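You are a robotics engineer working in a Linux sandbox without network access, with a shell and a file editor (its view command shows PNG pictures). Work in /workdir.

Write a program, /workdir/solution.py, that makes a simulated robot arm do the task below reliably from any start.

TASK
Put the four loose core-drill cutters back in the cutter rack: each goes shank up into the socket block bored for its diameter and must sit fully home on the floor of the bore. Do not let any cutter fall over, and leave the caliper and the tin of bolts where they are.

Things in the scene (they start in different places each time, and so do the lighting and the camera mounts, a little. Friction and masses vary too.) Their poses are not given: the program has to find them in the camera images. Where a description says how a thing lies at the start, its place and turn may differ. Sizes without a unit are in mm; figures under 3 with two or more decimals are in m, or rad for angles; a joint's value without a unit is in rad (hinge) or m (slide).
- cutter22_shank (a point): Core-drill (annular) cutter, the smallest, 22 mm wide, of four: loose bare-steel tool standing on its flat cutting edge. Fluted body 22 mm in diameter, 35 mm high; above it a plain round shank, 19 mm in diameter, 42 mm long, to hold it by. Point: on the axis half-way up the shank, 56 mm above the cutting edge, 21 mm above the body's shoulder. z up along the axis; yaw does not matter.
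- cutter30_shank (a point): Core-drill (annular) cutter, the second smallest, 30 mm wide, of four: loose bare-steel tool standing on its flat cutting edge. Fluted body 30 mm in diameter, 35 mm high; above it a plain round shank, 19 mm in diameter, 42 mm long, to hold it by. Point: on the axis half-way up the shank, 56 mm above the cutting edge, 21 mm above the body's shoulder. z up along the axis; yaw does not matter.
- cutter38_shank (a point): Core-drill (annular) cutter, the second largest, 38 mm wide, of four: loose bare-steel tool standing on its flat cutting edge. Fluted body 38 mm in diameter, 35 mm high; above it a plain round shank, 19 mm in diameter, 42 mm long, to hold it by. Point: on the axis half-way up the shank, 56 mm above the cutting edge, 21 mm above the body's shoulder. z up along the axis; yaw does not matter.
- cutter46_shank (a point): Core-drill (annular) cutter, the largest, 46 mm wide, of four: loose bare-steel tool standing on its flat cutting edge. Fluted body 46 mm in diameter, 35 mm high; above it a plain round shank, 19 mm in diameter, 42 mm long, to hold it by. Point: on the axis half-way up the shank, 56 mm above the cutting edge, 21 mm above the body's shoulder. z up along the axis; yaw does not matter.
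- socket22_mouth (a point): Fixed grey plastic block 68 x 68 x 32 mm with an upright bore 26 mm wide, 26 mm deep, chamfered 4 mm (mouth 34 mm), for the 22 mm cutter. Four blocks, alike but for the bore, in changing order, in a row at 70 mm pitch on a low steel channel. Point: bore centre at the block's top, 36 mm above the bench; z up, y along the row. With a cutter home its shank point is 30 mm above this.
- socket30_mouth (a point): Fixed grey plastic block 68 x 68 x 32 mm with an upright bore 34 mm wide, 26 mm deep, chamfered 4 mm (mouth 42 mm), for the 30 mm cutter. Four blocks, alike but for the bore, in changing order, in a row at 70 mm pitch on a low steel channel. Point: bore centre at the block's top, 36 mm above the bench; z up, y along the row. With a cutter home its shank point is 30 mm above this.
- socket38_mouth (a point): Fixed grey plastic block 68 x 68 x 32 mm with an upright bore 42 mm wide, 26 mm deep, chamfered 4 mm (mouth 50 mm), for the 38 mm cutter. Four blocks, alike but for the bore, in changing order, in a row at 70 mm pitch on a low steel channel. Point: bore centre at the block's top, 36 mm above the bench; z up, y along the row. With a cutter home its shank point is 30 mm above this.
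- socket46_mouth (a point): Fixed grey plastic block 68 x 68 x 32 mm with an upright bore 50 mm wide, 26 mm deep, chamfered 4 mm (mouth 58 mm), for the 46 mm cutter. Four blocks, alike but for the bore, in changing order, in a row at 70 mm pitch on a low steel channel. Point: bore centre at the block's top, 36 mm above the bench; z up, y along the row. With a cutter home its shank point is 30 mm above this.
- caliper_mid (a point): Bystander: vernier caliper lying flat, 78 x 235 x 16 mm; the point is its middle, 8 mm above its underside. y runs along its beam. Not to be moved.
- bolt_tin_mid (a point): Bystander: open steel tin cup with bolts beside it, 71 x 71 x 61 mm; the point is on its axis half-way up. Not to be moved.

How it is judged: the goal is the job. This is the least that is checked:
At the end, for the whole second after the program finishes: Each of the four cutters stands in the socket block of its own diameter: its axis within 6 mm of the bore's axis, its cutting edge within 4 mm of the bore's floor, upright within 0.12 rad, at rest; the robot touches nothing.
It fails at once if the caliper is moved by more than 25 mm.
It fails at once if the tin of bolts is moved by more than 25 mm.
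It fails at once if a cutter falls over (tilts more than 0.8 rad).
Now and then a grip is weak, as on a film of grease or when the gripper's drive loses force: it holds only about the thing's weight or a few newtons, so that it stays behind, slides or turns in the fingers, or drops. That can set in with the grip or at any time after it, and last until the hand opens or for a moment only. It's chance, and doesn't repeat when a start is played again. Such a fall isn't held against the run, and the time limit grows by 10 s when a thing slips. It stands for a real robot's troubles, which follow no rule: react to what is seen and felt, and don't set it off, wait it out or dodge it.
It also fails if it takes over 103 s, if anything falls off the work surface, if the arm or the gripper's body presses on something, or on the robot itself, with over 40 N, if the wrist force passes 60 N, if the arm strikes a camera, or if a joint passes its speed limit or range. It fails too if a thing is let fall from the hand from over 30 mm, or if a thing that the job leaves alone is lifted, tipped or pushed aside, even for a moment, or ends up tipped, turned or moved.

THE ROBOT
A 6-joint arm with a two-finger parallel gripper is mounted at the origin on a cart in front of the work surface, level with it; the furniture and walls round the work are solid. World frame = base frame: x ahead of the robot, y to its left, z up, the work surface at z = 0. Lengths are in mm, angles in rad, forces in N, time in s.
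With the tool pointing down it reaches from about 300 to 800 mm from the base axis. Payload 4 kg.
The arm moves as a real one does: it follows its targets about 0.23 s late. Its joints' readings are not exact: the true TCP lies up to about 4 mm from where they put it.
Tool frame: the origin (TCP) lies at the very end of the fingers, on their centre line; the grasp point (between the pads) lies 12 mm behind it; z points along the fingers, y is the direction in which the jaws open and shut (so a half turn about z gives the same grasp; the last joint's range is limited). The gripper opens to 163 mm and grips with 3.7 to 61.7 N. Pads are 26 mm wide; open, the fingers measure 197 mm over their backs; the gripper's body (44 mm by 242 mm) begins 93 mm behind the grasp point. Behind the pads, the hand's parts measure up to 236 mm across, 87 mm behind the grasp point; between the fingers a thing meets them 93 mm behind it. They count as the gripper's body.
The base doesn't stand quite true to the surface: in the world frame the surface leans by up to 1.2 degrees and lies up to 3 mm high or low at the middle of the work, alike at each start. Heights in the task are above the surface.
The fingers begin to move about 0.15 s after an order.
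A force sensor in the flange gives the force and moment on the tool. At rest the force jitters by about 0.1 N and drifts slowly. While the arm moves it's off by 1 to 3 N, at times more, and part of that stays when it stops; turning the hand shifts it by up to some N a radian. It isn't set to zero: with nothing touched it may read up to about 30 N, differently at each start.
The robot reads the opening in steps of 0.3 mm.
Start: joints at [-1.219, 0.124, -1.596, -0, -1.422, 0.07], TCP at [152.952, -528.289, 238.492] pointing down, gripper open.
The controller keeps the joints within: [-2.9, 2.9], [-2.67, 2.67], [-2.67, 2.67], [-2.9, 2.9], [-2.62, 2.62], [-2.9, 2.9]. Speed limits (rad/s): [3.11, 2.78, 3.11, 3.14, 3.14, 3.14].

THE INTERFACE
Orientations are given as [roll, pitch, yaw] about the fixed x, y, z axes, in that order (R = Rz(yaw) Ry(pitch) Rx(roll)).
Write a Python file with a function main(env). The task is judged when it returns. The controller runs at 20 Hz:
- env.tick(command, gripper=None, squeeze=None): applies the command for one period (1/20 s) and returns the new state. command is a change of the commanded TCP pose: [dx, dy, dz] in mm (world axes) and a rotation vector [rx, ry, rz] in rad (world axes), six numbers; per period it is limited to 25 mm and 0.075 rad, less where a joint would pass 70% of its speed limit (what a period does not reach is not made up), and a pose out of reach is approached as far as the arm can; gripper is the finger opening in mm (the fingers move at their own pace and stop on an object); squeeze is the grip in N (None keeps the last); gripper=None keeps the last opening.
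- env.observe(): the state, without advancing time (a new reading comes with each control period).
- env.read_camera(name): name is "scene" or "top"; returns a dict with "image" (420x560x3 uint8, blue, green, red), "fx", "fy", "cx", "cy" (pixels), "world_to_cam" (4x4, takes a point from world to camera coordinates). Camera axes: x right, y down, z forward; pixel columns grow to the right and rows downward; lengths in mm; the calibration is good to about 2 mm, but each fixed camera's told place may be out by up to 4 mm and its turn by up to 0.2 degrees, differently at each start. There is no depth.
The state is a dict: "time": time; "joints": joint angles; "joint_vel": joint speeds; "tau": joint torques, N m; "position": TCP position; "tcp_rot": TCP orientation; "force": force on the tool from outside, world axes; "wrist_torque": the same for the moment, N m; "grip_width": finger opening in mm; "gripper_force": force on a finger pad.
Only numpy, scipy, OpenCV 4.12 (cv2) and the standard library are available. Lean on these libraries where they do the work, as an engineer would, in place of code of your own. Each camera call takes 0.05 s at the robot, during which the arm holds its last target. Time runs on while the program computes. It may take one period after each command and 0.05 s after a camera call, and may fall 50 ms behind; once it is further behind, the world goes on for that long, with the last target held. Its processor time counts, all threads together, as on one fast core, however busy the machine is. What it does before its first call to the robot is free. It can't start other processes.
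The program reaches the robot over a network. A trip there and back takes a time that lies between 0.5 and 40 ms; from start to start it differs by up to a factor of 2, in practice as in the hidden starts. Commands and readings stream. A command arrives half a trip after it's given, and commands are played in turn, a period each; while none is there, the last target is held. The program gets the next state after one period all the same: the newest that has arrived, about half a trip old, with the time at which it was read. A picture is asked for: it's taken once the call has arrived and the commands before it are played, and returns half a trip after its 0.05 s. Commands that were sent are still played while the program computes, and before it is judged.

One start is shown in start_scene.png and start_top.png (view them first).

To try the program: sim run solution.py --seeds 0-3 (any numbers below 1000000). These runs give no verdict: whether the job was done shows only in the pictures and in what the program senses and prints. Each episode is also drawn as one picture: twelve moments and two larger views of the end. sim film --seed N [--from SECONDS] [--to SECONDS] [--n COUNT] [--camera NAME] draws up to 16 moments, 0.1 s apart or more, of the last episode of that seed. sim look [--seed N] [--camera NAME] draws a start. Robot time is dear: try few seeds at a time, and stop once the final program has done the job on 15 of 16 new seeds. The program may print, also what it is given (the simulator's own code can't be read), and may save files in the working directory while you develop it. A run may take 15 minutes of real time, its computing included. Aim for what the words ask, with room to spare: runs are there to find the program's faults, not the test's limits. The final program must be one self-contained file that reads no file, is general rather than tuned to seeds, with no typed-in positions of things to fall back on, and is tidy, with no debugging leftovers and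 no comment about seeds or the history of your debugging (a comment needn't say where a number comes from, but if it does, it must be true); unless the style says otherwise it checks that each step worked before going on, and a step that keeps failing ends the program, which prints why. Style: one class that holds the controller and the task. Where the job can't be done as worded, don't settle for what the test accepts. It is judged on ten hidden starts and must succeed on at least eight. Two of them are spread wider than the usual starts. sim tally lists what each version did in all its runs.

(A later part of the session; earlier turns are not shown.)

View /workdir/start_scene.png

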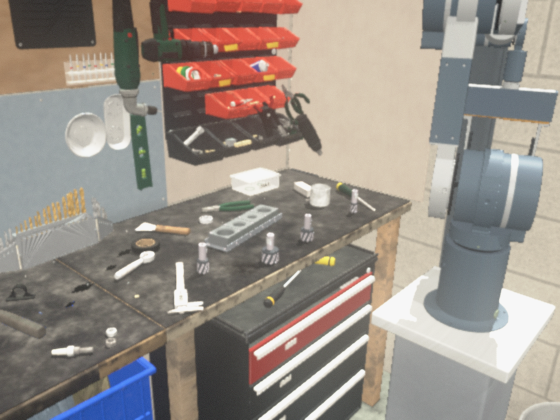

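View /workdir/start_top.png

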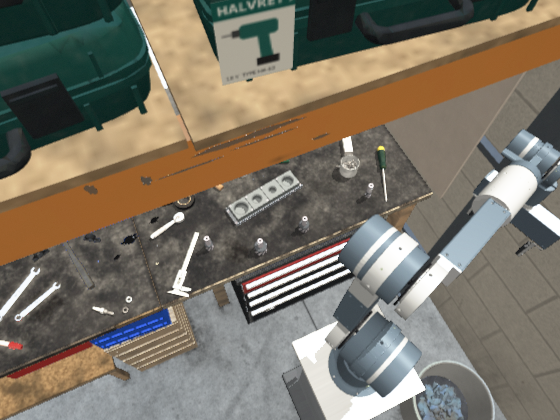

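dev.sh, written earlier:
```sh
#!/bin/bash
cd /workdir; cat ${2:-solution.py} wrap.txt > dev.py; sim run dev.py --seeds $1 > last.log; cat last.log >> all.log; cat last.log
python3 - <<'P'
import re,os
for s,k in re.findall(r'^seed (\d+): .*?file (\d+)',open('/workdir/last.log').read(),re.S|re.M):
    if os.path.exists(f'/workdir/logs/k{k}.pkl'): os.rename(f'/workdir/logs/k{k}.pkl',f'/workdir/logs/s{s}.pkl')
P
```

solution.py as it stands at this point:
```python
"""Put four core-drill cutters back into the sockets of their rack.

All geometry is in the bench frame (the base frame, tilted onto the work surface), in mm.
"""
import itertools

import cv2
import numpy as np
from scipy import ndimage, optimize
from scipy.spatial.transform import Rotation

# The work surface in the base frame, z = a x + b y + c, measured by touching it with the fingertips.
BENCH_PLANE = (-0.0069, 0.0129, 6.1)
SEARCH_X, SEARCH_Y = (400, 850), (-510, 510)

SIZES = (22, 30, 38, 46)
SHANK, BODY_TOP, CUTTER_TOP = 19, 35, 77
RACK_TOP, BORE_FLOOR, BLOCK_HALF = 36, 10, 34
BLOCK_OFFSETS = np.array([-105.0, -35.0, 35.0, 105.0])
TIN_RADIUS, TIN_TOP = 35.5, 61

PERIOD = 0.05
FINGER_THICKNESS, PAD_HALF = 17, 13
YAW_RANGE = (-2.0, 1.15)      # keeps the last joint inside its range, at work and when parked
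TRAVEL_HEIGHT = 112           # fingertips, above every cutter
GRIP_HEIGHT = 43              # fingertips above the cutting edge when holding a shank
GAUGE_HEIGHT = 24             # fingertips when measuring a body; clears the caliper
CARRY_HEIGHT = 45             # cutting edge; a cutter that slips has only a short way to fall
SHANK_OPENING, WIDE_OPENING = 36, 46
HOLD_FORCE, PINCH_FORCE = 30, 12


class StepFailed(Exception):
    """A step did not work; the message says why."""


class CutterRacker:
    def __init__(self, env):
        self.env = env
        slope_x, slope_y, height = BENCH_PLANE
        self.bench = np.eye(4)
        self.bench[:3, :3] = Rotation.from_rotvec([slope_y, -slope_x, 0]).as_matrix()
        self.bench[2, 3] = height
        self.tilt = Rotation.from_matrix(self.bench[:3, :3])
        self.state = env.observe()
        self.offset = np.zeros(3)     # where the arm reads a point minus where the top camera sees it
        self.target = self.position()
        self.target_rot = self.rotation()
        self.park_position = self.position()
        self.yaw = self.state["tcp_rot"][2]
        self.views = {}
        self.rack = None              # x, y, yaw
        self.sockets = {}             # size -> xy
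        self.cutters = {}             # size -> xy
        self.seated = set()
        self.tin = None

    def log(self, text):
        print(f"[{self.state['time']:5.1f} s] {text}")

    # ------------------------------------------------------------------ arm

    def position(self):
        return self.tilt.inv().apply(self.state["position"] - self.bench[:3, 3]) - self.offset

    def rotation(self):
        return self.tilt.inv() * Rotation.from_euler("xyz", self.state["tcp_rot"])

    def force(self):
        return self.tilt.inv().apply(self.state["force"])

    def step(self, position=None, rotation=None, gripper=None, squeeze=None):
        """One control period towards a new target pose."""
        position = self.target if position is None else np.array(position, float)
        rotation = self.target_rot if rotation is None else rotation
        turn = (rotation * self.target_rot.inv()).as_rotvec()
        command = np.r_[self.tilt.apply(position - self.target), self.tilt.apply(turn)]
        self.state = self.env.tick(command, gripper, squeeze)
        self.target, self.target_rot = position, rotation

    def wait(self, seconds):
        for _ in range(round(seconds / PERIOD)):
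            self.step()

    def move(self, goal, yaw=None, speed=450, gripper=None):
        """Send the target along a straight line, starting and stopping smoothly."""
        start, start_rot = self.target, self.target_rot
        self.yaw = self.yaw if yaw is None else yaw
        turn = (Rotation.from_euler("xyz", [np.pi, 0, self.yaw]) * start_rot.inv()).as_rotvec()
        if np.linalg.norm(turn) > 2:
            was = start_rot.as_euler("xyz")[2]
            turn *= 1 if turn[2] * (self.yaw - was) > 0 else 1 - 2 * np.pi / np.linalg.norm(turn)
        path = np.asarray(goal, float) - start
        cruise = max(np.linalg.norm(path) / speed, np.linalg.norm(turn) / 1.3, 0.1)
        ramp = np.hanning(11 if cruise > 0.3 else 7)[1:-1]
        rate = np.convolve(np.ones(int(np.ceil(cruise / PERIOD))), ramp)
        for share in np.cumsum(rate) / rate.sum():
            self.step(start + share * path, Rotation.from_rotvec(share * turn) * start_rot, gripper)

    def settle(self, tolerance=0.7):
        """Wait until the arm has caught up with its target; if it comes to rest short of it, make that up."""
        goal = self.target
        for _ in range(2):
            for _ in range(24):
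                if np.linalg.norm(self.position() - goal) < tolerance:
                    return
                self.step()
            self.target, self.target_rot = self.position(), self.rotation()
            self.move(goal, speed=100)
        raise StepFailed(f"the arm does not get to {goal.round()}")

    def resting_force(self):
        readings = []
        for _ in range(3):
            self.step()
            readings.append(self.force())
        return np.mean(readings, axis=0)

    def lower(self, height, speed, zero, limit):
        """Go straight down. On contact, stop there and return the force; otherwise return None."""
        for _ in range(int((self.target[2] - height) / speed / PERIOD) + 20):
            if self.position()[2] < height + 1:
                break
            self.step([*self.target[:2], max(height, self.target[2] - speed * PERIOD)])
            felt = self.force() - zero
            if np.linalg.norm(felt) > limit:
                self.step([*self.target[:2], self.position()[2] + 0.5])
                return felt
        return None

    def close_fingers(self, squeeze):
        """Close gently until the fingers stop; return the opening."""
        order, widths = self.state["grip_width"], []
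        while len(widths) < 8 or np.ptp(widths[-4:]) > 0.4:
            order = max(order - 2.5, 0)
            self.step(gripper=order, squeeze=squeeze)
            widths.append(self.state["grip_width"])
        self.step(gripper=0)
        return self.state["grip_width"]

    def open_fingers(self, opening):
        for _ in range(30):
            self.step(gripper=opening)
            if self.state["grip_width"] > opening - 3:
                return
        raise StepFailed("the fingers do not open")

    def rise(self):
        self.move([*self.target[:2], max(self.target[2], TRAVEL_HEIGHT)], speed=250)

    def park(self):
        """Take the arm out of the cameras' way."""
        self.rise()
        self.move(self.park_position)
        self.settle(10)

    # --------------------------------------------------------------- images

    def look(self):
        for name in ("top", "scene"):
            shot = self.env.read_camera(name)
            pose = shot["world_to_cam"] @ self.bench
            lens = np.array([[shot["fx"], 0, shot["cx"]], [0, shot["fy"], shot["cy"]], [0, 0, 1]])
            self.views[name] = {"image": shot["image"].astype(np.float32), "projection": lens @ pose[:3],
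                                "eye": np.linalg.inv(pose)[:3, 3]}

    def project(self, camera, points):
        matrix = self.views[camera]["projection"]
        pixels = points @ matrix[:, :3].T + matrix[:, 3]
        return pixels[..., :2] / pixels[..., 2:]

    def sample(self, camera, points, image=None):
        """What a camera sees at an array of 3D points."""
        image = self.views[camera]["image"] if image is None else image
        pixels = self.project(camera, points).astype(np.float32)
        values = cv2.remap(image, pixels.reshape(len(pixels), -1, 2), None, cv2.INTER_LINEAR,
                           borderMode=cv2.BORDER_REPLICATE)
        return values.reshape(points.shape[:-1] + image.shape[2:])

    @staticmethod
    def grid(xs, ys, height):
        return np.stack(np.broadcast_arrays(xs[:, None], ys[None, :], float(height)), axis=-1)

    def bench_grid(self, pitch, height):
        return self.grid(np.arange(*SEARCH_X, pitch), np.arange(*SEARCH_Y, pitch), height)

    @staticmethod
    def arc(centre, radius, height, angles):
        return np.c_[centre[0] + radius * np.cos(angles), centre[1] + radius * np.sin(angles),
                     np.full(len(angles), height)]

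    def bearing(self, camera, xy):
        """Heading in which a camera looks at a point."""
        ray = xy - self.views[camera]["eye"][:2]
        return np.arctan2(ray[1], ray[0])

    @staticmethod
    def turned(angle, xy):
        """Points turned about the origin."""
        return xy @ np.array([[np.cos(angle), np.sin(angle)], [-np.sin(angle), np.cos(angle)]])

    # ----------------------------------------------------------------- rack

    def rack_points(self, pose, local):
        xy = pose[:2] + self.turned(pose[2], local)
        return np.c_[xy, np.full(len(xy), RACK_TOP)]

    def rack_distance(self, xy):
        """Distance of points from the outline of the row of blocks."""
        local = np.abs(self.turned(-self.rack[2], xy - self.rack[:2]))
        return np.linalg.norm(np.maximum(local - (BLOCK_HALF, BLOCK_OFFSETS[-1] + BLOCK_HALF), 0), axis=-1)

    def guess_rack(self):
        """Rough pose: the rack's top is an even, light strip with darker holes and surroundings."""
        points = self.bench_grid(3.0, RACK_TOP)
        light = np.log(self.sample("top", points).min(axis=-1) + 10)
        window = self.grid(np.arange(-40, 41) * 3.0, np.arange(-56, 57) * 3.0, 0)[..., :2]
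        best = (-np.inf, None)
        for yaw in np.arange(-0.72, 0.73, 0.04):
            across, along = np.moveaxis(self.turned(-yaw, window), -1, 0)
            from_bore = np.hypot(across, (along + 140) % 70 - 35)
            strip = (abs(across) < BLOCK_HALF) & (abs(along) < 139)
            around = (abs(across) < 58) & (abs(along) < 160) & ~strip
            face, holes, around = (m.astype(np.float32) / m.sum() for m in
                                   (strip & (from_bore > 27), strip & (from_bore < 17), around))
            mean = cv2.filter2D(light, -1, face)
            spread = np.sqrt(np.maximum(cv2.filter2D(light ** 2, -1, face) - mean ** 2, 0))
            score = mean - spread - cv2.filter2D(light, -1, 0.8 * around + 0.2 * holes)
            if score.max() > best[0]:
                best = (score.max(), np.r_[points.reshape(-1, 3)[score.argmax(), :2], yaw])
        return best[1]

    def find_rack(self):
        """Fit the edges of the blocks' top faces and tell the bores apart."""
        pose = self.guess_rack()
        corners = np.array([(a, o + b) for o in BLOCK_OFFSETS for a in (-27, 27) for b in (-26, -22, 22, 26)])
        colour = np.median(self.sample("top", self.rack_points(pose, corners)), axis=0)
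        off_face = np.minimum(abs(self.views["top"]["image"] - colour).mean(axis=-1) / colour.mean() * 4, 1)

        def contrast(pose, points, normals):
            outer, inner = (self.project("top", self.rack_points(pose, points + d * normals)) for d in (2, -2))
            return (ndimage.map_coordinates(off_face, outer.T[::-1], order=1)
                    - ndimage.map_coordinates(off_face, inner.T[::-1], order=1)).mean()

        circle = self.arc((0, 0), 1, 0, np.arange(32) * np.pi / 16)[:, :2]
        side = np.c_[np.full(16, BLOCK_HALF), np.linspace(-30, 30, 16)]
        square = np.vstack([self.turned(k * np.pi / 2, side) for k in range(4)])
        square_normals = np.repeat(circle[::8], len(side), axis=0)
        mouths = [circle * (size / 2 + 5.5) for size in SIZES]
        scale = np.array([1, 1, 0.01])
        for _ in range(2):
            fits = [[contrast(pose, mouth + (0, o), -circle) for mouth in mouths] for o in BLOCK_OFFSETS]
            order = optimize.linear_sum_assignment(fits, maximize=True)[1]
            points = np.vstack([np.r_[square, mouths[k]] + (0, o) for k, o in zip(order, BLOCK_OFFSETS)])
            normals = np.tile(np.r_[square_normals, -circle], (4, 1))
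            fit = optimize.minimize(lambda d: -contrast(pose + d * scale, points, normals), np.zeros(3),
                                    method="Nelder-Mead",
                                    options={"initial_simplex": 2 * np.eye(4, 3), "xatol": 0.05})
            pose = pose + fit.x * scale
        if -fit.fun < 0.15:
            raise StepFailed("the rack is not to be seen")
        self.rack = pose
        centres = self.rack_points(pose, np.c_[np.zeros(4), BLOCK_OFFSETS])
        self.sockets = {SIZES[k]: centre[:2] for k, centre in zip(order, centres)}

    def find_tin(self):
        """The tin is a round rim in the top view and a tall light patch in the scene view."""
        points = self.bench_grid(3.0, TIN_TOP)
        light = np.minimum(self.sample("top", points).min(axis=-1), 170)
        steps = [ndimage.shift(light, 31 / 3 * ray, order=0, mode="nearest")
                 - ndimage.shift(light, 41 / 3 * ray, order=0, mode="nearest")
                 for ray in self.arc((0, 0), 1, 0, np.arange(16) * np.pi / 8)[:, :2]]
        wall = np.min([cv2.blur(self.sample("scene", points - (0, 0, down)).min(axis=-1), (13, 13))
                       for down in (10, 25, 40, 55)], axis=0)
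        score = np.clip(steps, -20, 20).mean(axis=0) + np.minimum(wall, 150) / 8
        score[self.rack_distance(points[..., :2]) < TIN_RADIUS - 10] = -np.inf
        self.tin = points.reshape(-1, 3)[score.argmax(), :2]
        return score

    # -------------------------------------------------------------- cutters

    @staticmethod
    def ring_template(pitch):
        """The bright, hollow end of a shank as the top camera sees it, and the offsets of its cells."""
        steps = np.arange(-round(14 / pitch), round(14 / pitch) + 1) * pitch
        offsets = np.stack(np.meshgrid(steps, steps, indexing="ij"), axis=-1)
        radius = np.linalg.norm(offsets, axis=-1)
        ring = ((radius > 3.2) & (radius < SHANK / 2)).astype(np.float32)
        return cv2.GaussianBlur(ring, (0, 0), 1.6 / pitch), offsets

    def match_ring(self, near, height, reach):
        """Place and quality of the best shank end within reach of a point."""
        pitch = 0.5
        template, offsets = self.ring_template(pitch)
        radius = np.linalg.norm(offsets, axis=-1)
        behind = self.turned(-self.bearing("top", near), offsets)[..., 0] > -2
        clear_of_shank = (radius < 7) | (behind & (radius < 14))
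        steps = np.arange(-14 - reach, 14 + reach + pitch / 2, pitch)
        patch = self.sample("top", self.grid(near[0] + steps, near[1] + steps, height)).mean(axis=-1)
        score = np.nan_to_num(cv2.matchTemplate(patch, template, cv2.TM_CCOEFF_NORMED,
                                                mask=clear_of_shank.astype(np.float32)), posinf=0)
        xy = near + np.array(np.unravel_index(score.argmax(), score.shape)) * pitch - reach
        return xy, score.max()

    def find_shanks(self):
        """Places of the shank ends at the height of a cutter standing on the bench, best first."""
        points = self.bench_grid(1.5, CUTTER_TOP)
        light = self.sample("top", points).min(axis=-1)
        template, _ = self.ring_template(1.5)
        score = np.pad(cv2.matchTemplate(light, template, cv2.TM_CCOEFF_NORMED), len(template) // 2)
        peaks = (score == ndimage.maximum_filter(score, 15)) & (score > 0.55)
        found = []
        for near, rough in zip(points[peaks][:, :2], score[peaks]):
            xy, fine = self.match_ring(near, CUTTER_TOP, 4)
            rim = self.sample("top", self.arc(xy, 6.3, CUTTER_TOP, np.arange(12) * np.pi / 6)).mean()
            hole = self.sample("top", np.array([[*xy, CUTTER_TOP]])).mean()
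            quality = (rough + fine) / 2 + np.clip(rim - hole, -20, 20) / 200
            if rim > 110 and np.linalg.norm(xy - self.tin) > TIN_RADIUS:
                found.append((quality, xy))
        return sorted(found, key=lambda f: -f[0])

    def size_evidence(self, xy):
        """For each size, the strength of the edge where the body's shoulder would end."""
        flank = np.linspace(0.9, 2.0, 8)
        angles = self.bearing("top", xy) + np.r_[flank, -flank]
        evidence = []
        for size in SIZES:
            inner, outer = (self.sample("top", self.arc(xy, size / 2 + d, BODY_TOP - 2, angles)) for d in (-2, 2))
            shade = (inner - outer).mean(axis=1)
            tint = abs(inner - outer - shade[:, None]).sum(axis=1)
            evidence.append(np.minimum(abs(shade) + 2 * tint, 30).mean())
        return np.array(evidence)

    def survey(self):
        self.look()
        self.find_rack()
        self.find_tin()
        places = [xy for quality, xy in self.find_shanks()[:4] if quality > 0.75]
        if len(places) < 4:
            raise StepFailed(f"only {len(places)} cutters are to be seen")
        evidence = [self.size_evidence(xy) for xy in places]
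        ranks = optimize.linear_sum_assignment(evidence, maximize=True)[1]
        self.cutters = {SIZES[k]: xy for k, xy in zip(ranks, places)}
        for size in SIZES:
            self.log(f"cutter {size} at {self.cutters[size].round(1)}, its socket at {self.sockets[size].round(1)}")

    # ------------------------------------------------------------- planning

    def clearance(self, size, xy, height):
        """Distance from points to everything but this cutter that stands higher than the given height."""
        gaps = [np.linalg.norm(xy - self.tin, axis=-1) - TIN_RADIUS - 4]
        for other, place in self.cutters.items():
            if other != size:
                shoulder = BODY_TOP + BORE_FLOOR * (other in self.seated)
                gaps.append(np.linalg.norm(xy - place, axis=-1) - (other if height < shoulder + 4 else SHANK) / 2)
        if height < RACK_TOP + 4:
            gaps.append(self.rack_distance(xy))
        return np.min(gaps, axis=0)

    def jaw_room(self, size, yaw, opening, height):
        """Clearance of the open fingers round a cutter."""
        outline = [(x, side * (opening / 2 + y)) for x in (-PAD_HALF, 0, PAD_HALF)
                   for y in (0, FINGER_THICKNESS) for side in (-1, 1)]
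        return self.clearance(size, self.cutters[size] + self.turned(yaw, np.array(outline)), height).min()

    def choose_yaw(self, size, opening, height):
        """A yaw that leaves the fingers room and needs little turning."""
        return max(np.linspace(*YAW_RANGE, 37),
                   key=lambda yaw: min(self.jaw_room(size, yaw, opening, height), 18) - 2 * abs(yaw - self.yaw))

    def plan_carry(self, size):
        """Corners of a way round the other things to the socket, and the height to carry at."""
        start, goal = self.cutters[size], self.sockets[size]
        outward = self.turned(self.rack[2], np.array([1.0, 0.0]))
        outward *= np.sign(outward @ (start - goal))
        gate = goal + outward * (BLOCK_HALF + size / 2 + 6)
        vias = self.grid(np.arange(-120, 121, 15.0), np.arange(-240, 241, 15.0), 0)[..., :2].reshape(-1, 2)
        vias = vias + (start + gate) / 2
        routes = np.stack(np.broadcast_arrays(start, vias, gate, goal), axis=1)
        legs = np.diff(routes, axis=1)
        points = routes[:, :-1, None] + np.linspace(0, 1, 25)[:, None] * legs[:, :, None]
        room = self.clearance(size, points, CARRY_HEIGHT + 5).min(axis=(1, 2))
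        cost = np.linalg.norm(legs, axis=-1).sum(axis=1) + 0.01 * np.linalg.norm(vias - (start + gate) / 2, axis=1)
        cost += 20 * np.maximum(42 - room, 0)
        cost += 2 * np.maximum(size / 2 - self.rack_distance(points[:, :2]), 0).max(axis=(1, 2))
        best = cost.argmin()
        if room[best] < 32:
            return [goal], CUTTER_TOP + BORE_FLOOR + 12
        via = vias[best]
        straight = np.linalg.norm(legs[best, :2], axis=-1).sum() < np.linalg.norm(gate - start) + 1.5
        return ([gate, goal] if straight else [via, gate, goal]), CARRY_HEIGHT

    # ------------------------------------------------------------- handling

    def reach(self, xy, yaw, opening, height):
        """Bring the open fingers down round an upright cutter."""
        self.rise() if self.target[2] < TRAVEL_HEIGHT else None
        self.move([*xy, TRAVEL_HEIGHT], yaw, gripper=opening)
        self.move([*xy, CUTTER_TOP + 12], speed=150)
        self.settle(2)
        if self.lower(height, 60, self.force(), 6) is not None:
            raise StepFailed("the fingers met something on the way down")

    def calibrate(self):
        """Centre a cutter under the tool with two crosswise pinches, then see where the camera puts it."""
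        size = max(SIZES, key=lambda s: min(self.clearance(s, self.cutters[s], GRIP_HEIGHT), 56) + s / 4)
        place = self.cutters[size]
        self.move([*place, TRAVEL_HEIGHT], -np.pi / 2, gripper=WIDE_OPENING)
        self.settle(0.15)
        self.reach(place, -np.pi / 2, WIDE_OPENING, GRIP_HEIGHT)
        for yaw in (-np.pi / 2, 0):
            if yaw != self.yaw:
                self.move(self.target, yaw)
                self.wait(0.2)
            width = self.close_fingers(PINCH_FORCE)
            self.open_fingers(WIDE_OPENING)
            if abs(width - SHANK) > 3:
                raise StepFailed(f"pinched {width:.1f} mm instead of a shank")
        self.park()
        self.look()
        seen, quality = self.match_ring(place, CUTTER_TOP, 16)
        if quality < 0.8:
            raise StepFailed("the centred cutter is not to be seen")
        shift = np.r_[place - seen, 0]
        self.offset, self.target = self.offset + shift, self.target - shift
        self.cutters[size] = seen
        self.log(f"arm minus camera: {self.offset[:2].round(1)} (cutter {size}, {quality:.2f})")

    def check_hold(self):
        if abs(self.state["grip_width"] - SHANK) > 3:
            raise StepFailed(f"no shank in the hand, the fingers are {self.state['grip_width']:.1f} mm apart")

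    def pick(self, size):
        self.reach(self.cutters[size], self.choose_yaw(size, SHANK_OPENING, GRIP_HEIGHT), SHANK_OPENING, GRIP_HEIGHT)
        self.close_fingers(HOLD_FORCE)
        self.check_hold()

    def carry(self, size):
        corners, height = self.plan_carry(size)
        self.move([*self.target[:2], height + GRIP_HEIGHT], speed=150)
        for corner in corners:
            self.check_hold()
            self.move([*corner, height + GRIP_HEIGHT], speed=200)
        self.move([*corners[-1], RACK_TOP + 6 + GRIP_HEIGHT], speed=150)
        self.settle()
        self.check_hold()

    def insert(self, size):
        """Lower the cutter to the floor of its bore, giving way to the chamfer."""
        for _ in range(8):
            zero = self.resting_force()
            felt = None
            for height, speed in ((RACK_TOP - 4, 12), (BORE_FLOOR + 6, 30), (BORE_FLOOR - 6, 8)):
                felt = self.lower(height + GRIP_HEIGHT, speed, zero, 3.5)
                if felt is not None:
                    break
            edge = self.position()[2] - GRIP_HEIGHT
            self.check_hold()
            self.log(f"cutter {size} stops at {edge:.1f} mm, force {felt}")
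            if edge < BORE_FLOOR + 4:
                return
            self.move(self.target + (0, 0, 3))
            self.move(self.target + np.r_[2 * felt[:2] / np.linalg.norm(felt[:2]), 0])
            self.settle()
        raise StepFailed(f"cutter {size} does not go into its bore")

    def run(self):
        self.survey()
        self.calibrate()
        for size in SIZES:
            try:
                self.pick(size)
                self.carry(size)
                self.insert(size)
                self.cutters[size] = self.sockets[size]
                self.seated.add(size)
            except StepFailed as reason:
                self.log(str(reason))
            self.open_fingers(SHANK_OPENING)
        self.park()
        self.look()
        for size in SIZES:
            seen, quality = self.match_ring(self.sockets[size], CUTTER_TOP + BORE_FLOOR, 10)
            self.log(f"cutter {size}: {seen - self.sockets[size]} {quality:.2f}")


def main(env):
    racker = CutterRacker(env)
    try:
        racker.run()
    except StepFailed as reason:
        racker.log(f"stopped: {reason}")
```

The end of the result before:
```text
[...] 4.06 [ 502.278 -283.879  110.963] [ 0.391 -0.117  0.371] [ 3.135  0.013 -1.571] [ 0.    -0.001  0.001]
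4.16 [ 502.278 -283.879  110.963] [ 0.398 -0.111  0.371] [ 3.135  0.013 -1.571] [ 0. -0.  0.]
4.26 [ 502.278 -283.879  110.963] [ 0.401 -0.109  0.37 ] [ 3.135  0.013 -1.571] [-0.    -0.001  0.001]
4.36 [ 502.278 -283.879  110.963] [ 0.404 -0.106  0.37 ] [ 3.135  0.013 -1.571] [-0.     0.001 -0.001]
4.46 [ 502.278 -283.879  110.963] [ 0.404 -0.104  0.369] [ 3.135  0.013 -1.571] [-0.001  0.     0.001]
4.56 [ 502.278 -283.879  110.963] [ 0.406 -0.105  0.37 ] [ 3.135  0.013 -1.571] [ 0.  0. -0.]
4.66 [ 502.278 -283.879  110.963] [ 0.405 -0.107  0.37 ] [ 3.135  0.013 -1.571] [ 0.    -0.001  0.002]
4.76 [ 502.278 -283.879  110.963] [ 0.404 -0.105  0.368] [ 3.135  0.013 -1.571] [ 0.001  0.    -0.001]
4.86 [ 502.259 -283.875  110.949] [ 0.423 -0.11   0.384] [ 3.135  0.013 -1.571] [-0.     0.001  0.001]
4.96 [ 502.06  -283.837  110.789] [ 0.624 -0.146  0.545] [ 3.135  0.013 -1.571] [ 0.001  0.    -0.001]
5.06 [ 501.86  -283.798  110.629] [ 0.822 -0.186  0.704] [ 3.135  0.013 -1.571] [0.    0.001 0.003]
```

```bash
cd /workdir; python3 - <<'E'
s=open('solution.py').read()
s=s.replace('''        self.settle(0.15)
''','''        self.wait(1.0)
        self.target, self.target_rot = self.position(), self.rotation()
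''').replace("tolerance=0.7","tolerance=1.0")
open('solution.py','w').write(s)
E
./dev.sh 0-1
```

```text
seed 0: stopped at 11.62 s: the arm or the gripper's body pressed on something with over 40 N (gripper body/arm wrist3 on rack_c6) (11.62 s, 0.61 s of it while the program computed)
  peaks (forces smoothed over 0.04 s; joint_speed as a share of its limit): {'wrist_N': 70.96, 'joint_speed': 0.56}
  printed:
    file 343472
    [  0.0 s] cutter 22 at [537.  -87.5], its socket at [703.5 -86.6]
    [  0.0 s] cutter 30 at [498. 258.], its socket at [717.  -17.9]
    [  0.0 s] cutter 38 at [529.  174.5], its socket at [ 690.  -155.3]
    [  0.0 s] cutter 46 at [ 501.5 -282.5], its socket at [ 676.6 -224. ]
seed 1: ran (76.34 s, 0.6 s of it while the program computed)
  peaks (forces smoothed over 0.04 s; joint_speed as a share of its limit): {'wrist_N': 10.11, 'joint_speed': 0.4}
  printed:
    file 75177
    [  0.0 s] cutter 22 at [ 489.  -177.5], its socket at [663.2 -35.8]
    [  0.0 s] cutter 30 at [495.5 237.5], its socket at [638.4 102. ]
    [  0.0 s] cutter 38 at [490.5  55. ], its socket at [650.8  33.1]
    [  0.0 s] cutter 46 at [492.5 -76.5], its socket at [626.1 170.9]
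    [ 12.6 s] arm minus camera: [ 6.5 -7.5] (cutter 46, 0.95)
    [ 22.9 s] cutter 22 stops at 9.9 mm, force [0.7 0.1 5.3]
    [ 33.5 s] cutter 30 stops at 9.8 mm, force [-0.8 -0.9  4.2]
    [ 43.3 s] cutter 38 stops at 10.0 mm, force [-1.2  0.9  7.8]
    [ 53.5 s] cutter 46 stops at 15.0 mm, force [-2.1 -0.4 11.1]
    [ 56.5 s] cutter 46 stops at 15.3 mm, force [2.4 0.9 4.7]
    [ 59.0 s] cutter 46 stops at 15.1 mm, force [ 1.2 -0.2  8.3]
    [ 61.6 s] cutter 46 stops at 15.1 mm, force [0.3 0.3 4.7]
    [ 63.5 s] cutter 46 stops at 16.5 mm, force [-3.  -1.6  1.3]
    [ 65.8 s] cutter 46 stops at 15.1 mm, force [0.4 1.  4.4]
    [ 68.4 s] cutter 46 stops at 15.0 mm, force [-3.1 -2.3 10.4]
    [ 70.5 s] cutter 46 stops at 15.1 mm, force [1.1 1.1 5.1]
    [ 71.5 s] cutter 46 does not go into its bore
    [ 74.9 s] cutter 22: [ 0. -2.] 0.79
    [ 74.9 s] cutter 30: [-0.5 -2. ] 0.69
    [ 74.9 s] cutter 38: [-1.  -1.5] 0.73
    [ 74.9 s] cutter 46: [1.5 0.5] 0.73
seed 0 drawn, picture: /workdir/pics/film_33_0.png
seed 1 drawn, picture: /workdir/pics/film_33_1.png
2 run
```

View /workdir/pics/film_33_0.png

View /workdir/pics/film_33_1.png

```bash
cd /workdir; cat > tr.py <<'E'
import pickle,numpy as np,sys
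np.set_printoptions(precision=1,suppress=True,linewidth=170)
log,pics=pickle.load(open(f'logs/s{sys.argv[1]}.pkl','rb'))
for l in log[::int(sys.argv[4])]:
    if float(sys.argv[2])<=l['time']<=float(sys.argv[3]): print('%.2f'%l['time'],l['position'],'%.2f'%l['tcp_rot'][2],l['force'],(l['wrist_torque']*100).round(),'%.1f %.1f'%(l['grip_width'],l['gripper_force']),l['g'])
E
python3 tr.py 0 9.5 12 2; python3 tr.py 1 4.5 10 3; python3 tr.py 1 45 54 2
```

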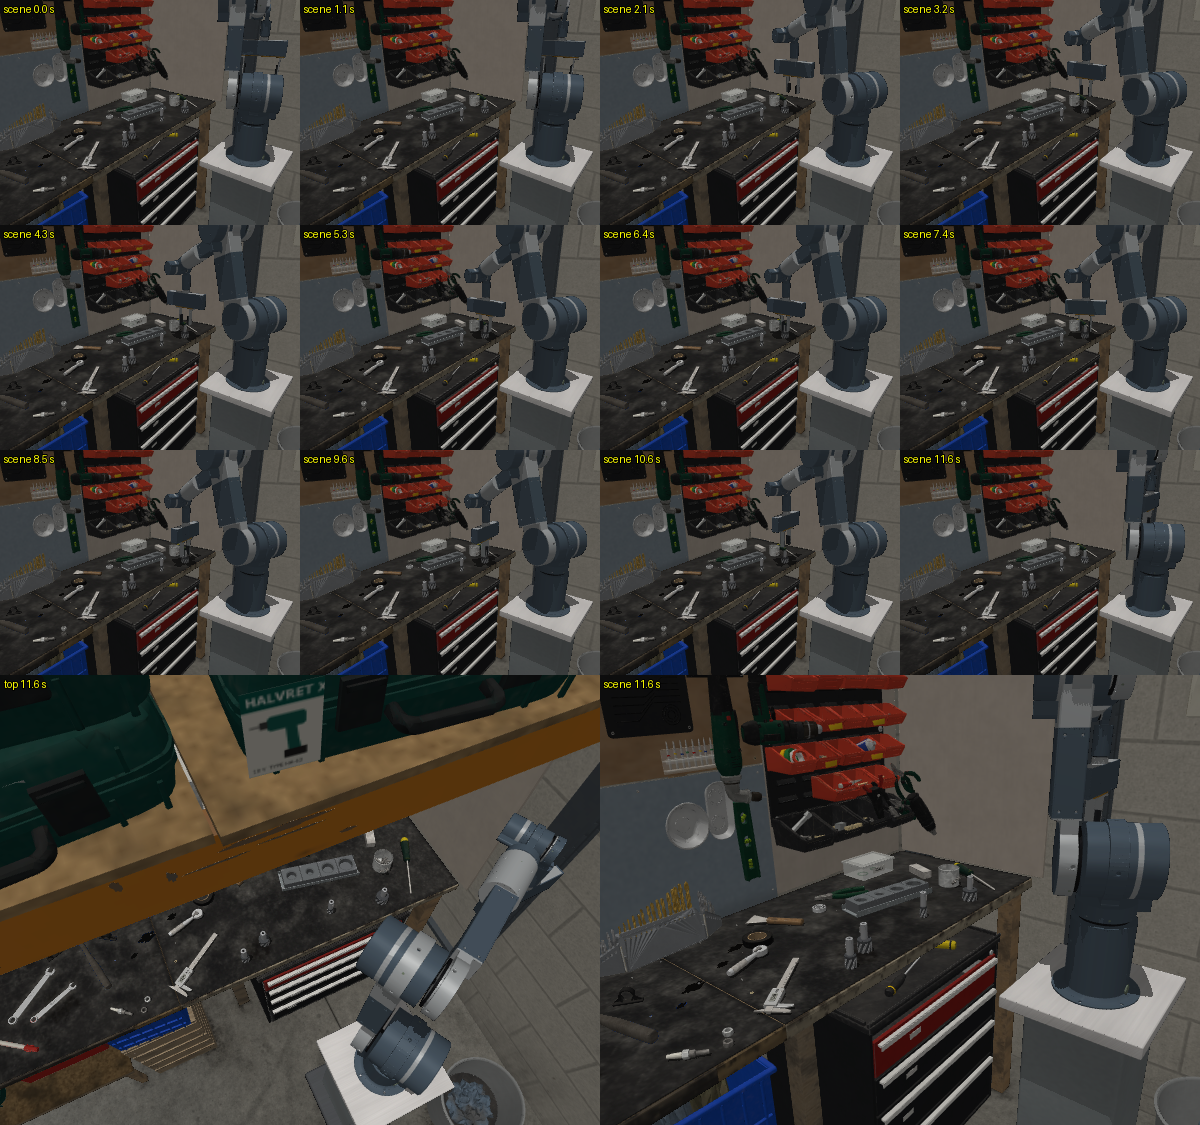

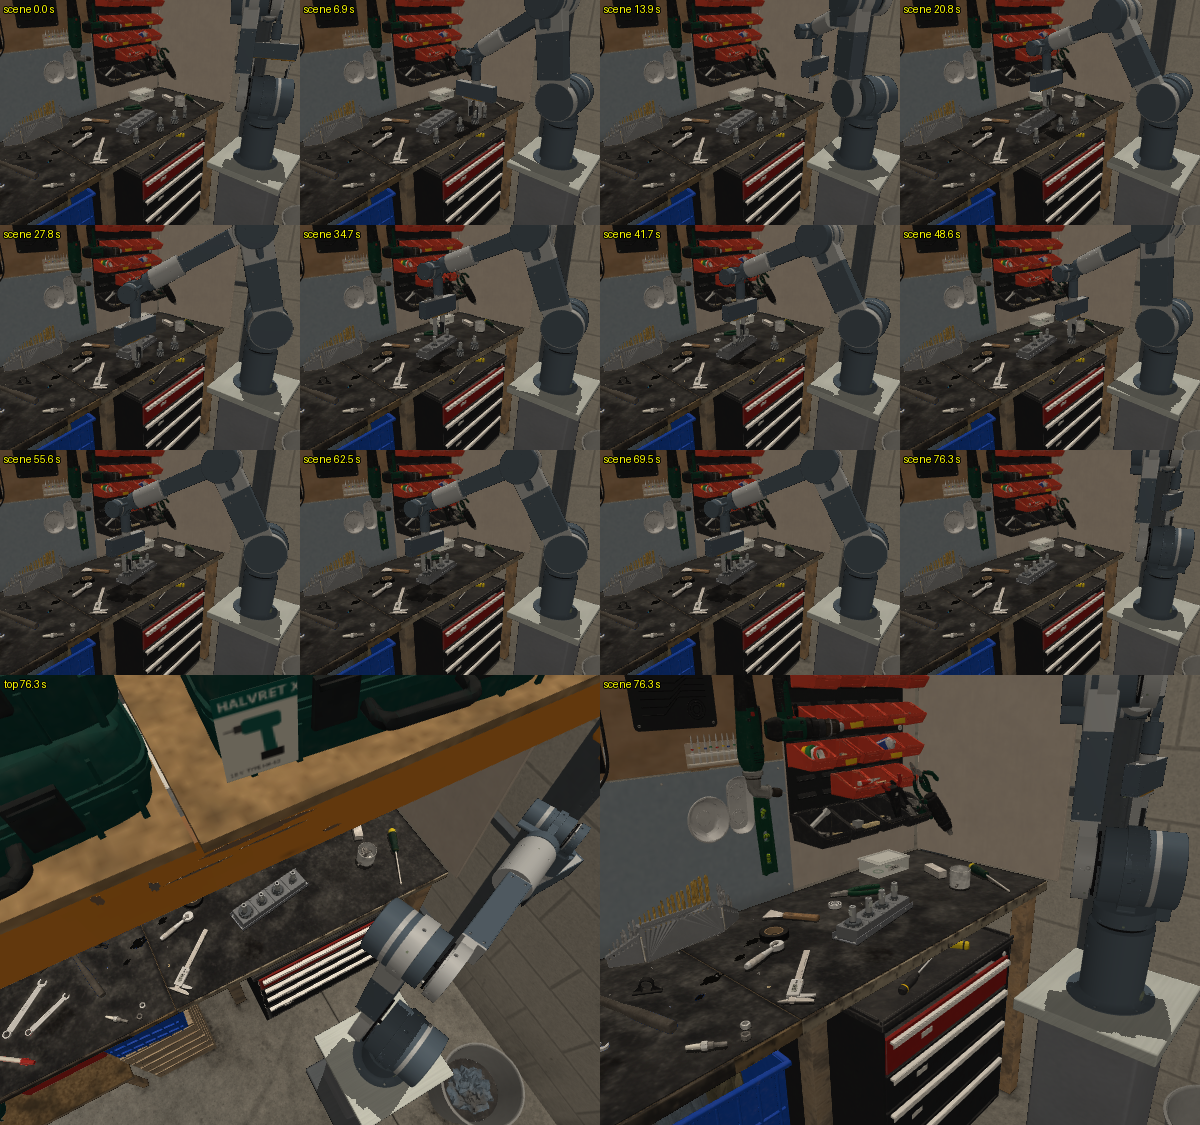

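```text
9.58 [ 502.  -282.9   41.9] 0.00 [-8.4  0.6 -6.8] [-17.  48.   8.] 18.5 12.0 46
9.68 [ 501.9 -282.8   41.8] 0.00 [-7.3  0.8 -9.8] [-8. 28.  8.] 27.9 0.0 46
9.78 [ 501.8 -282.7   41.7] 0.00 [ -7.4   0.7 -10. ] [-8. 27.  7.] 42.7 0.0 46
9.88 [ 501.8 -282.7   41.7] 0.00 [ -7.3   0.6 -10. ] [-8. 26.  8.] 45.5 0.0 None
9.98 [ 501.8 -282.7   41.7] 0.00 [-7.3  0.8 -9.8] [-10.  27.   7.] 45.8 0.0 None
10.08 [ 499.9 -281.8   42.6] 0.00 [ -6.7   1.9 -10.7] [-6. 23.  9.] 45.8 0.0 None
10.18 [ 497.7 -280.7   51. ] 0.00 [ -8.    2.2 -11.8] [-7. 29.  8.] 45.8 0.0 None
10.28 [ 500.1 -281.8   69.8] 0.00 [ -8.2   0.3 -10.7] [-8. 27.  7.] 45.8 0.0 None
10.38 [ 503.1 -283.2   89.5] 0.00 [ -7.5   1.  -10.5] [-9. 28.  7.] 45.8 0.0 None
10.48 [ 504.1 -283.7  101.7] 0.00 [-6.6  1.1 -9.5] [-7. 26.  7.] 45.8 0.0 None
10.58 [ 502.1 -283.7  106.7] 0.00 [ -7.1   1.6 -10.4] [-0. 25.  7.] 45.8 0.0 None
10.68 [ 496.1 -289.1  111.9] 0.01 [-5.   1.5 -8.8] [-2. 17.  7.] 45.8 0.0 None
10.78 [ 479.8 -300.7  118.5] 0.01 [ -8.    0.3 -10.4] [-3. 18.  7.] 45.8 0.0 None
10.88 [ 455.4 -317.9  128. ] 0.00 [-6.3  0.9 -9.6] [-3. 21.  7.] 45.8 0.0 None
10.98 [ 426.5 -339.3  139.8] 0.00 [ -6.4   0.5 -10.6] [-6. 23.  8.] 45.8 0.0 None
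11.08 [ 394.7 -362.7  152.3] 0.00 [ -6.9  -0.1 -12.2] [-7. 24.  7.] 45.8 0.0 None
11.18 [ 361.3 -386.7  164.8] 0.00 [ -8.6   2.3 -12.4] [-7. 25.  8.] 45.8 0.0 None
11.28 [ 326.3 -410.   175.9] 0.00 [-8.2  1.2 -9.8] [-7. 24.  6.] 45.8 0.0 None
11.38 [ 291.  -432.9  186.8] 0.00 [ -7.7   0.5 -10.8] [-4. 27.  8.] 45.8 0.0 None
11.48 [ 256.9 -457.2  199.6] 0.00 [ -7.3   1.1 -12.8] [-10.  27.   7.] 45.8 0.0 None
11.58 [ 224.2 -480.8  213.5] -0.00 [ -8.6   1.5 -10.6] [-10.  30.   7.] 45.8 0.0 None
4.52 [493.9 -77.6  91.3] -1.57 [-0.5 -6.9 -2.4] [-1. -2.  3.] 45.8 0.0 None
4.67 [493.8 -77.5  85.9] -1.57 [-0.3 -7.1 -2.8] [-0. -1.  2.] 45.8 0.0 None
4.82 [493.1 -77.4  77.2] -1.57 [-0.4 -6.6 -2.5] [-0. -1.  4.] 45.8 0.0 None
4.97 [492.9 -77.2  68.5] -1.57 [-0.7 -8.1 -2.5] [ 0. -2.  3.] 45.8 0.0 None
5.12 [493.  -77.1  59.8] -1.57 [-0.5 -6.6 -1.9] [-2. -1.  3.] 45.8 0.0 None
5.27 [492.7 -77.   51.3] -1.57 [-0.4 -6.3 -3.3] [-0. -2.  1.] 45.8 0.0 None
5.42 [492.5 -76.9  46.6] -1.57 [-0.5 -7.1 -2.7] [-2. -1.  3.] 45.8 0.0 None
5.57 [493.  -76.9  45.7] -1.57 [-0.2 -6.6 -1.9] [-0. -2.  3.] 45.8 0.0 None
5.72 [493.1 -76.9  45.3] -1.57 [-1.2 -6.8 -2.4] [-1. -2.  2.] 45.8 0.0 38.343999999999994
5.87 [493.  -76.9  44.9] -1.57 [-0.7 -7.  -2.1] [-2. -2.  2.] 40.2 0.0 30.843999999999994
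6.02 [492.9 -76.9  44.7] -1.57 [-1.1 -6.7 -2.3] [-1. -1.  1.] 33.0 0.0 23.343999999999994
6.17 [493.  -76.9  44.7] -1.57 [-1.2 -7.1 -2. ] [ -0. -10.  -0.] 25.4 0.3 15.843999999999994
6.32 [493.  -76.9  44.7] -1.57 [-2.2 -6.7 -0.9] [-2.  5.  1.] 18.5 12.0 8.343999999999994
6.47 [493.  -76.9  44.7] -1.57 [-1.8 -6.6 -1.4] [-1.  5. -0.] 18.5 12.0 0.8439999999999941
6.62 [493.  -76.9  44.7] -1.57 [-1.9 -6.8 -1.3] [-2.  4.  0.] 18.5 12.0 46
6.77 [493.  -76.9  44.7] -1.57 [-1.6 -6.9 -2.2] [-1. -1.  2.] 27.9 0.0 46
6.92 [493.  -76.9  44.6] -1.57 [-1.5 -6.5 -2.5] [ 0. -1.  1.] 44.9 0.0 46
7.07 [493.  -76.9  44.6] -1.57 [-1.1 -6.7 -2.5] [-1. -1.  2.] 45.8 0.0 None
7.22 [492.9 -76.9  44.5] -1.55 [-0.8 -6.5 -2.6] [-0. -1.  2.] 45.8 0.0 None
7.37 [493.  -76.9  44.6] -1.48 [-0.7 -7.1 -1.5] [ 1. -2.  2.] 45.8 0.0 None
7.52 [493.  -76.9  44.6] -1.34 [ 0.2 -6.2 -1.7] [-0. -3.  1.] 45.8 0.0 None
7.67 [492.9 -76.9  44.6] -1.17 [ 1.4 -7.1 -2.5] [ 1. -1.  2.] 45.8 0.0 None
7.82 [493.  -76.9  44.6] -0.99 [ 1.  -4.3 -0.7] [ 1. -2.  2.] 45.8 0.0 None
7.97 [493.  -76.9  44.6] -0.80 [ 4.1 -3.2 -2.1] [ 2. -1.  2.] 45.8 0.0 None
8.12 [493.  -76.9  44.6] -0.62 [ 3.5 -1.8 -2.1] [ 0. -1.  2.] 45.8 0.0 None
8.27 [492.9 -76.9  44.5] -0.43 [ 2.6 -1.3 -2.6] [0. 1. 2.] 45.8 0.0 None
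8.42 [492.9 -76.9  44.5] -0.25 [ 3.7  0.3 -1.5] [1. 1. 3.] 45.8 0.0 None
8.57 [493.  -76.9  44.6] -0.11 [ 3.2  0.9 -2.8] [2. 2. 3.] 45.8 0.0 None
8.72 [493.  -76.9  44.6] -0.04 [ 2.9  1.3 -2.8] [0. 2. 5.] 45.8 0.0 None
8.87 [492.9 -76.9  44.5] -0.01 [ 2.6  1.5 -1.9] [2. 1. 4.] 45.8 0.0 40.843999999999994
9.02 [493.  -76.9  44.5] -0.00 [ 2.9  1.6 -2.7] [1. 2. 3.] 42.7 0.0 33.343999999999994
9.17 [492.9 -76.9  44.5] -0.00 [ 2.9  1.3 -2.3] [2. 1. 4.] 35.5 0.0 25.843999999999994
9.32 [492.8 -76.8  44.4] -0.00 [ 2.9  1.8 -2.5] [-4. -0.  5.] 27.9 0.2 18.343999999999994
9.47 [492.8 -76.8  44.4] -0.00 [ 3.1  1.9 -2.4] [2. 1. 3.] 20.4 0.0 10.843999999999994
9.62 [492.8 -76.8  44.4] 0.00 [ 3.3  1.5 -2.3] [-8. -2.  4.] 18.5 12.0 3.343999999999994
9.77 [492.8 -76.8  44.4] 0.00 [ 3.4  1.3 -2.2] [-7. -2.  4.] 18.5 12.0 46
9.92 [492.8 -76.8  44.4] 0.00 [ 2.8  1.5 -2.4] [2. 2. 4.] 21.0 0.0 46
45.00 [515.2 -63.9 117.4] 0.01 [ 2.9  0.9 -4.1] [-2.  9.  4.] 36.1 0.0 None
45.10 [504.3 -70.4 116.8] 0.01 [ 1.7  1.4 -2.1] [-2.  7.  3.] 36.1 0.0 None
45.20 [499.8 -73.7 114. ] 0.01 [ 3.   2.6 -1.9] [1. 4. 5.] 36.1 0.0 None
45.30 [497.5 -75.4 108.3] 0.01 [ 3.8  2.3 -2.4] [1. 1. 4.] 36.1 0.0 None
45.40 [495.4 -76.2 101. ] 0.01 [ 3.3  1.3 -1.7] [0. 2. 5.] 36.1 0.0 None
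45.50 [493.7 -76.7  95.1] 0.01 [ 2.6  1.4 -2.8] [0. 3. 5.] 36.1 0.0 None
45.60 [493.2 -77.   92.5] 0.01 [ 3.3  1.1 -2.4] [1. 1. 3.] 36.1 0.0 None
45.70 [493.6 -77.3  91.7] 0.01 [ 2.8  0.9 -2.2] [1. 1. 4.] 36.1 0.0 None
45.80 [494.1 -77.4  90. ] 0.01 [ 3.1  1.3 -2.4] [1. 1. 3.] 36.1 0.0 None
45.90 [493.8 -77.4  85.8] 0.01 [ 2.5  1.6 -2.3] [1. 1. 4.] 36.1 0.0 None
46.00 [493.3 -77.4  80.2] 0.01 [ 3.1  1.  -2.1] [2. 2. 4.] 36.1 0.0 None
46.10 [493.  -77.4  74.3] 0.01 [ 3.4  3.1 -3. ] [2. 2. 6.] 36.1 0.0 None
46.20 [492.9 -77.4  68.5] 0.01 [ 3.2  1.4 -2.6] [1. 1. 4.] 36.1 0.0 None
46.30 [493.  -77.4  62.7] 0.01 [ 2.8  2.  -2.1] [1. 1. 4.] 36.1 0.0 None
46.40 [492.9 -77.5  56.9] 0.01 [ 3.   2.7 -2.9] [1. 1. 5.] 36.1 0.0 None
46.50 [492.7 -77.5  51.3] 0.01 [ 2.1  2.  -1.8] [2. 2. 3.] 36.1 0.0 None
46.60 [492.3 -77.5  47.6] 0.01 [ 2.3  1.3 -2.3] [0. 1. 3.] 36.1 0.0 None
46.70 [492.6 -77.5  46.1] 0.01 [ 3.1  1.4 -2.5] [1. 0. 3.] 36.1 0.0 None
46.80 [492.9 -77.5  45.7] 0.01 [ 3.6  1.5 -2.1] [2. 1. 4.] 36.1 0.0 None
46.90 [493.1 -77.5  45.5] 0.01 [ 3.5  1.9 -2.4] [1. 1. 5.] 36.1 0.0 33.61
47.00 [493.  -77.5  45.2] 0.01 [ 3.3  1.8 -1.8] [0. 1. 3.] 36.1 0.0 28.61
47.10 [492.9 -77.5  44.9] 0.01 [ 3.3  1.8 -2.2] [1. 1. 3.] 33.0 0.0 23.61
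47.20 [492.8 -77.5  44.8] 0.01 [ 3.   1.5 -2.1] [3. 1. 4.] 28.3 0.0 18.61
47.30 [492.8 -77.5  44.8] 0.01 [ 3.   1.4 -2.4] [2. 2. 5.] 23.2 0.0 13.61
47.40 [492.8 -77.5  44.7] 0.01 [ 3.   0.9 -1.8] [-11.   2.   4.] 18.5 30.3 8.61
47.50 [492.8 -77.5  44.7] 0.01 [ 3.1  1.4 -1.6] [-2. -1.  3.] 18.2 30.0 3.6099999999999994
47.60 [492.8 -77.5  44.7] 0.01 [ 3.1  1.6 -1.8] [-1.  1.  3.] 18.2 30.0 0
47.70 [492.8 -77.5  44.7] 0.01 [ 3.1  1.6 -1.9] [-2.  1.  3.] 18.2 30.0 None
47.80 [492.8 -77.5  44.7] 0.01 [ 3.3  0.8 -2. ] [-15.   0.   5.] 18.2 30.0 None
47.90 [490.3 -77.1  46.4] 0.01 [ 3.5  1.7 -6.1] [2. 1. 5.] 18.2 30.0 None
48.00 [488.6 -76.9  54.6] 0.01 [ 3.1  1.1 -5.1] [2. 7. 3.] 18.2 30.0 None
48.10 [491.5 -77.1  68.6] 0.01 [ 3.5  0.2 -5.3] [2. 1. 4.] 18.2 30.0 None
48.20 [494.4 -77.3  80.5] 0.01 [ 5.5  2.5 -5.9] [ 1. -1.  5.] 18.2 30.0 None
48.30 [494.5 -77.2  86. ] 0.01 [ 3.2  1.6 -4.8] [-1.  2.  4.] 18.5 26.4 None
48.40 [494.  -75.3  87.3] 0.01 [ 3.1  1.8 -6. ] [-6.  7.  6.] 18.2 30.0 None
48.50 [495.8 -69.5  88.9] 0.01 [ 2.3  1.1 -5.3] [-7.  6.  3.] 18.2 30.0 None
48.60 [500.2 -58.9  90.5] 0.01 [ 2.9  0.4 -5.2] [-5.  3.  4.] 18.2 30.0 None
48.70 [505.3 -44.5  90.7] 0.01 [ 3.1  0.8 -5.7] [-2.  2.  4.] 18.2 30.0 None
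48.80 [510.8 -27.9  90.4] 0.01 [ 4.4  0.9 -6.7] [0. 3. 3.] 18.2 30.0 None
48.90 [516.6 -10.5  90.4] 0.01 [ 3.5  0.6 -4.9] [-0.  2.  2.] 18.2 30.0 None
49.00 [522.7   7.3  90.7] 0.01 [ 3.9  1.6 -4.8] [ 1. -0.  4.] 18.2 30.0 None
49.10 [528.9  25.4  91. ] 0.01 [ 3.5  0.1 -4.9] [-1.  2.  4.] 18.2 30.0 None
49.20 [535.1  43.6  91.2] 0.01 [ 2.9  0.5 -5.6] [1. 2. 4.] 18.2 30.0 None
49.30 [541.3  61.9  91.3] 0.01 [ 4.4  0.2 -4.9] [1. 1. 5.] 18.2 30.0 None
49.40 [547.5  80.2  91.5] 0.01 [ 3.9  1.8 -6.1] [1. 2. 4.] 18.2 30.0 None
49.50 [553.7  98.4  91.7] 0.01 [ 3.2  1.5 -4.9] [2. 2. 3.] 18.2 30.0 None
49.60 [559.7 115.7  91.8] 0.01 [ 1.   2.6 -5.8] [ 6. -0.  4.] 18.2 30.0 None
49.70 [564.7 130.3  91.8] 0.01 [ 3.9  0.1 -6.5] [ 8. -1.  2.] 18.2 30.0 None
49.80 [567.9 140.3  91.6] 0.01 [ 3.7  1.9 -5.7] [ 8. -0.  3.] 18.2 30.0 None
49.90 [569.4 145.6  91.6] 0.01 [ 3.1  1.9 -4.7] [5. 2. 3.] 18.2 30.0 None
50.00 [571.  148.3  92.1] 0.01 [ 2.6  2.2 -5.5] [3. 6. 3.] 18.2 30.0 None
50.10 [575.  150.2  92.8] 0.01 [ 2.7  1.7 -5.4] [0. 9. 3.] 18.2 30.0 None
50.20 [583.4 153.   93.3] 0.01 [ 2.3  0.9 -5.6] [-1.  8.  4.] 18.2 30.0 None
50.30 [595.4 156.9  93.1] 0.01 [ 2.1  1.2 -5.9] [2. 5. 5.] 18.2 30.0 None
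50.40 [608.5 160.6  92.5] 0.02 [ 3.1  1.4 -3.6] [ 3. -2.  4.] 18.2 30.0 None
50.50 [619.4 162.9  91.6] 0.02 [ 3.5  0.6 -4.4] [ 3. -7.  3.] 18.2 30.0 None
50.60 [626.1 163.7  90.9] 0.02 [ 4.3  1.1 -5.3] [ 3. -6.  3.] 18.2 30.0 None
50.70 [629.3 163.3  91. ] 0.01 [ 2.9  1.8 -5.3] [ 0. -1.  4.] 18.2 30.0 None
50.80 [631.  162.9  91.1] 0.01 [ 3.4  1.7 -4.9] [ 0. -0.  5.] 18.2 30.0 None
50.90 [631.8 162.6  90.6] 0.01 [ 3.6  2.1 -4.9] [1. 1. 4.] 18.2 30.0 None
51.00 [632.1 162.4  89.8] 0.01 [ 3.2  2.2 -5. ] [ 2. -0.  5.] 18.2 30.0 None
51.10 [632.2 162.3  89.2] 0.01 [ 3.3  2.3 -5.3] [1. 1. 5.] 18.2 30.0 None
51.20 [632.4 162.3  89. ] 0.01 [ 3.3  2.4 -5.3] [2. 1. 4.] 18.2 30.0 None
51.30 [632.5 162.3  89. ] 0.01 [ 2.9  2.1 -5.4] [2. 1. 4.] 18.2 30.0 None
51.40 [632.8 162.4  88.8] 0.01 [ 3.   2.  -5.1] [2. 2. 4.] 18.2 30.0 None
51.50 [633.1 162.5  88.4] 0.01 [ 3.1  1.9 -5.2] [1. 2. 3.] 18.2 30.0 None
51.60 [633.5 162.6  87.7] 0.01 [ 2.6  1.9 -5.4] [2. 2. 4.] 18.2 30.0 None
51.70 [633.9 162.7  86.9] 0.01 [ 2.8  2.  -5.5] [1. 1. 5.] 18.2 30.0 None
51.80 [634.4 162.9  86.1] 0.01 [ 3.2  2.1 -5.1] [0. 1. 4.] 18.2 30.0 None
51.90 [634.7 163.   85.3] 0.01 [ 3.   1.7 -4.8] [ 2. -1.  4.] 18.2 30.0 None
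52.00 [634.3 162.8  83.7] 0.01 [ 2.9  1.3 -5.2] [1. 1. 4.] 18.2 30.0 None
52.10 [633.6 162.6  81.9] 0.01 [ 3.1  1.  -5.1] [0. 1. 4.] 18.2 30.0 None
52.20 [633.3 162.5  80.5] 0.01 [ 3.   1.4 -5.3] [1. 2. 4.] 18.2 30.0 None
52.30 [633.2 162.5  79.6] 0.01 [ 3.   1.3 -5.2] [0. 1. 3.] 18.2 30.0 None
52.40 [633.3 162.5  79.2] 0.01 [ 3.4  1.5 -5. ] [1. 1. 3.] 18.2 30.0 None
52.50 [633.4 162.5  78.3] 0.01 [ 3.1  1.9 -4.8] [ 2. -0.  3.] 18.2 30.0 None
52.60 [633.4 162.5  76.3] 0.01 [ 2.8  1.1 -4.8] [-1.  1.  4.] 18.2 30.0 None
52.70 [633.2 162.4  73.5] 0.01 [ 2.3  2.1 -4.7] [2. 1. 4.] 18.2 30.0 None
52.80 [633.1 162.4  70.5] 0.01 [ 3.2  1.7 -4.9] [1. 1. 5.] 18.2 30.0 None
52.90 [633.  162.4  67.7] 0.01 [ 2.4  2.3 -4.9] [1. 1. 3.] 18.2 30.0 None
53.00 [632.9 162.3  65.2] 0.01 [ 2.7  2.1 -5.1] [1. 1. 5.] 18.2 30.0 None
53.10 [632.9 162.3  63.8] 0.01 [ 2.9  1.7 -5.2] [ 1. -0.  4.] 18.2 30.0 None
53.20 [633.1 162.4  63.4] 0.01 [ 2.9  2.1 -5.1] [-0.  1.  3.] 18.2 30.0 None
53.30 [633.2 162.4  63.1] 0.01 [ 3.   2.  -4.5] [ 1. -1.  4.] 18.2 30.0 None
53.40 [633.3 162.4  62.4] 0.01 [ 2.4  1.8 -4.7] [1. 1. 3.] 18.2 30.0 None
53.50 [633.3 162.4  61.9] 0.01 [1.1 1.6 5.8] [-4. 40.  5.] 18.2 30.0 None
53.60 [633.3 162.4  61.9] 0.01 [1.  1.6 6.5] [-6. 43.  6.] 18.2 30.0 None
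53.70 [633.3 162.4  61.9] 0.01 [1.  1.4 6.9] [-5. 43.  5.] 18.2 30.0 None
53.80 [633.3 162.4  61.8] 0.01 [1.  1.5 6.7] [-6. 42.  3.] 18.2 30.0 None
53.90 [633.3 162.4  61.9] 0.01 [1.3 1.5 6.4] [-3. 34.  4.] 18.2 30.0 None
54.00 [633.3 162.4  61.9] 0.01 [3.8 2.2 2.2] [  8. -12.   3.] 18.2 30.0 None
```

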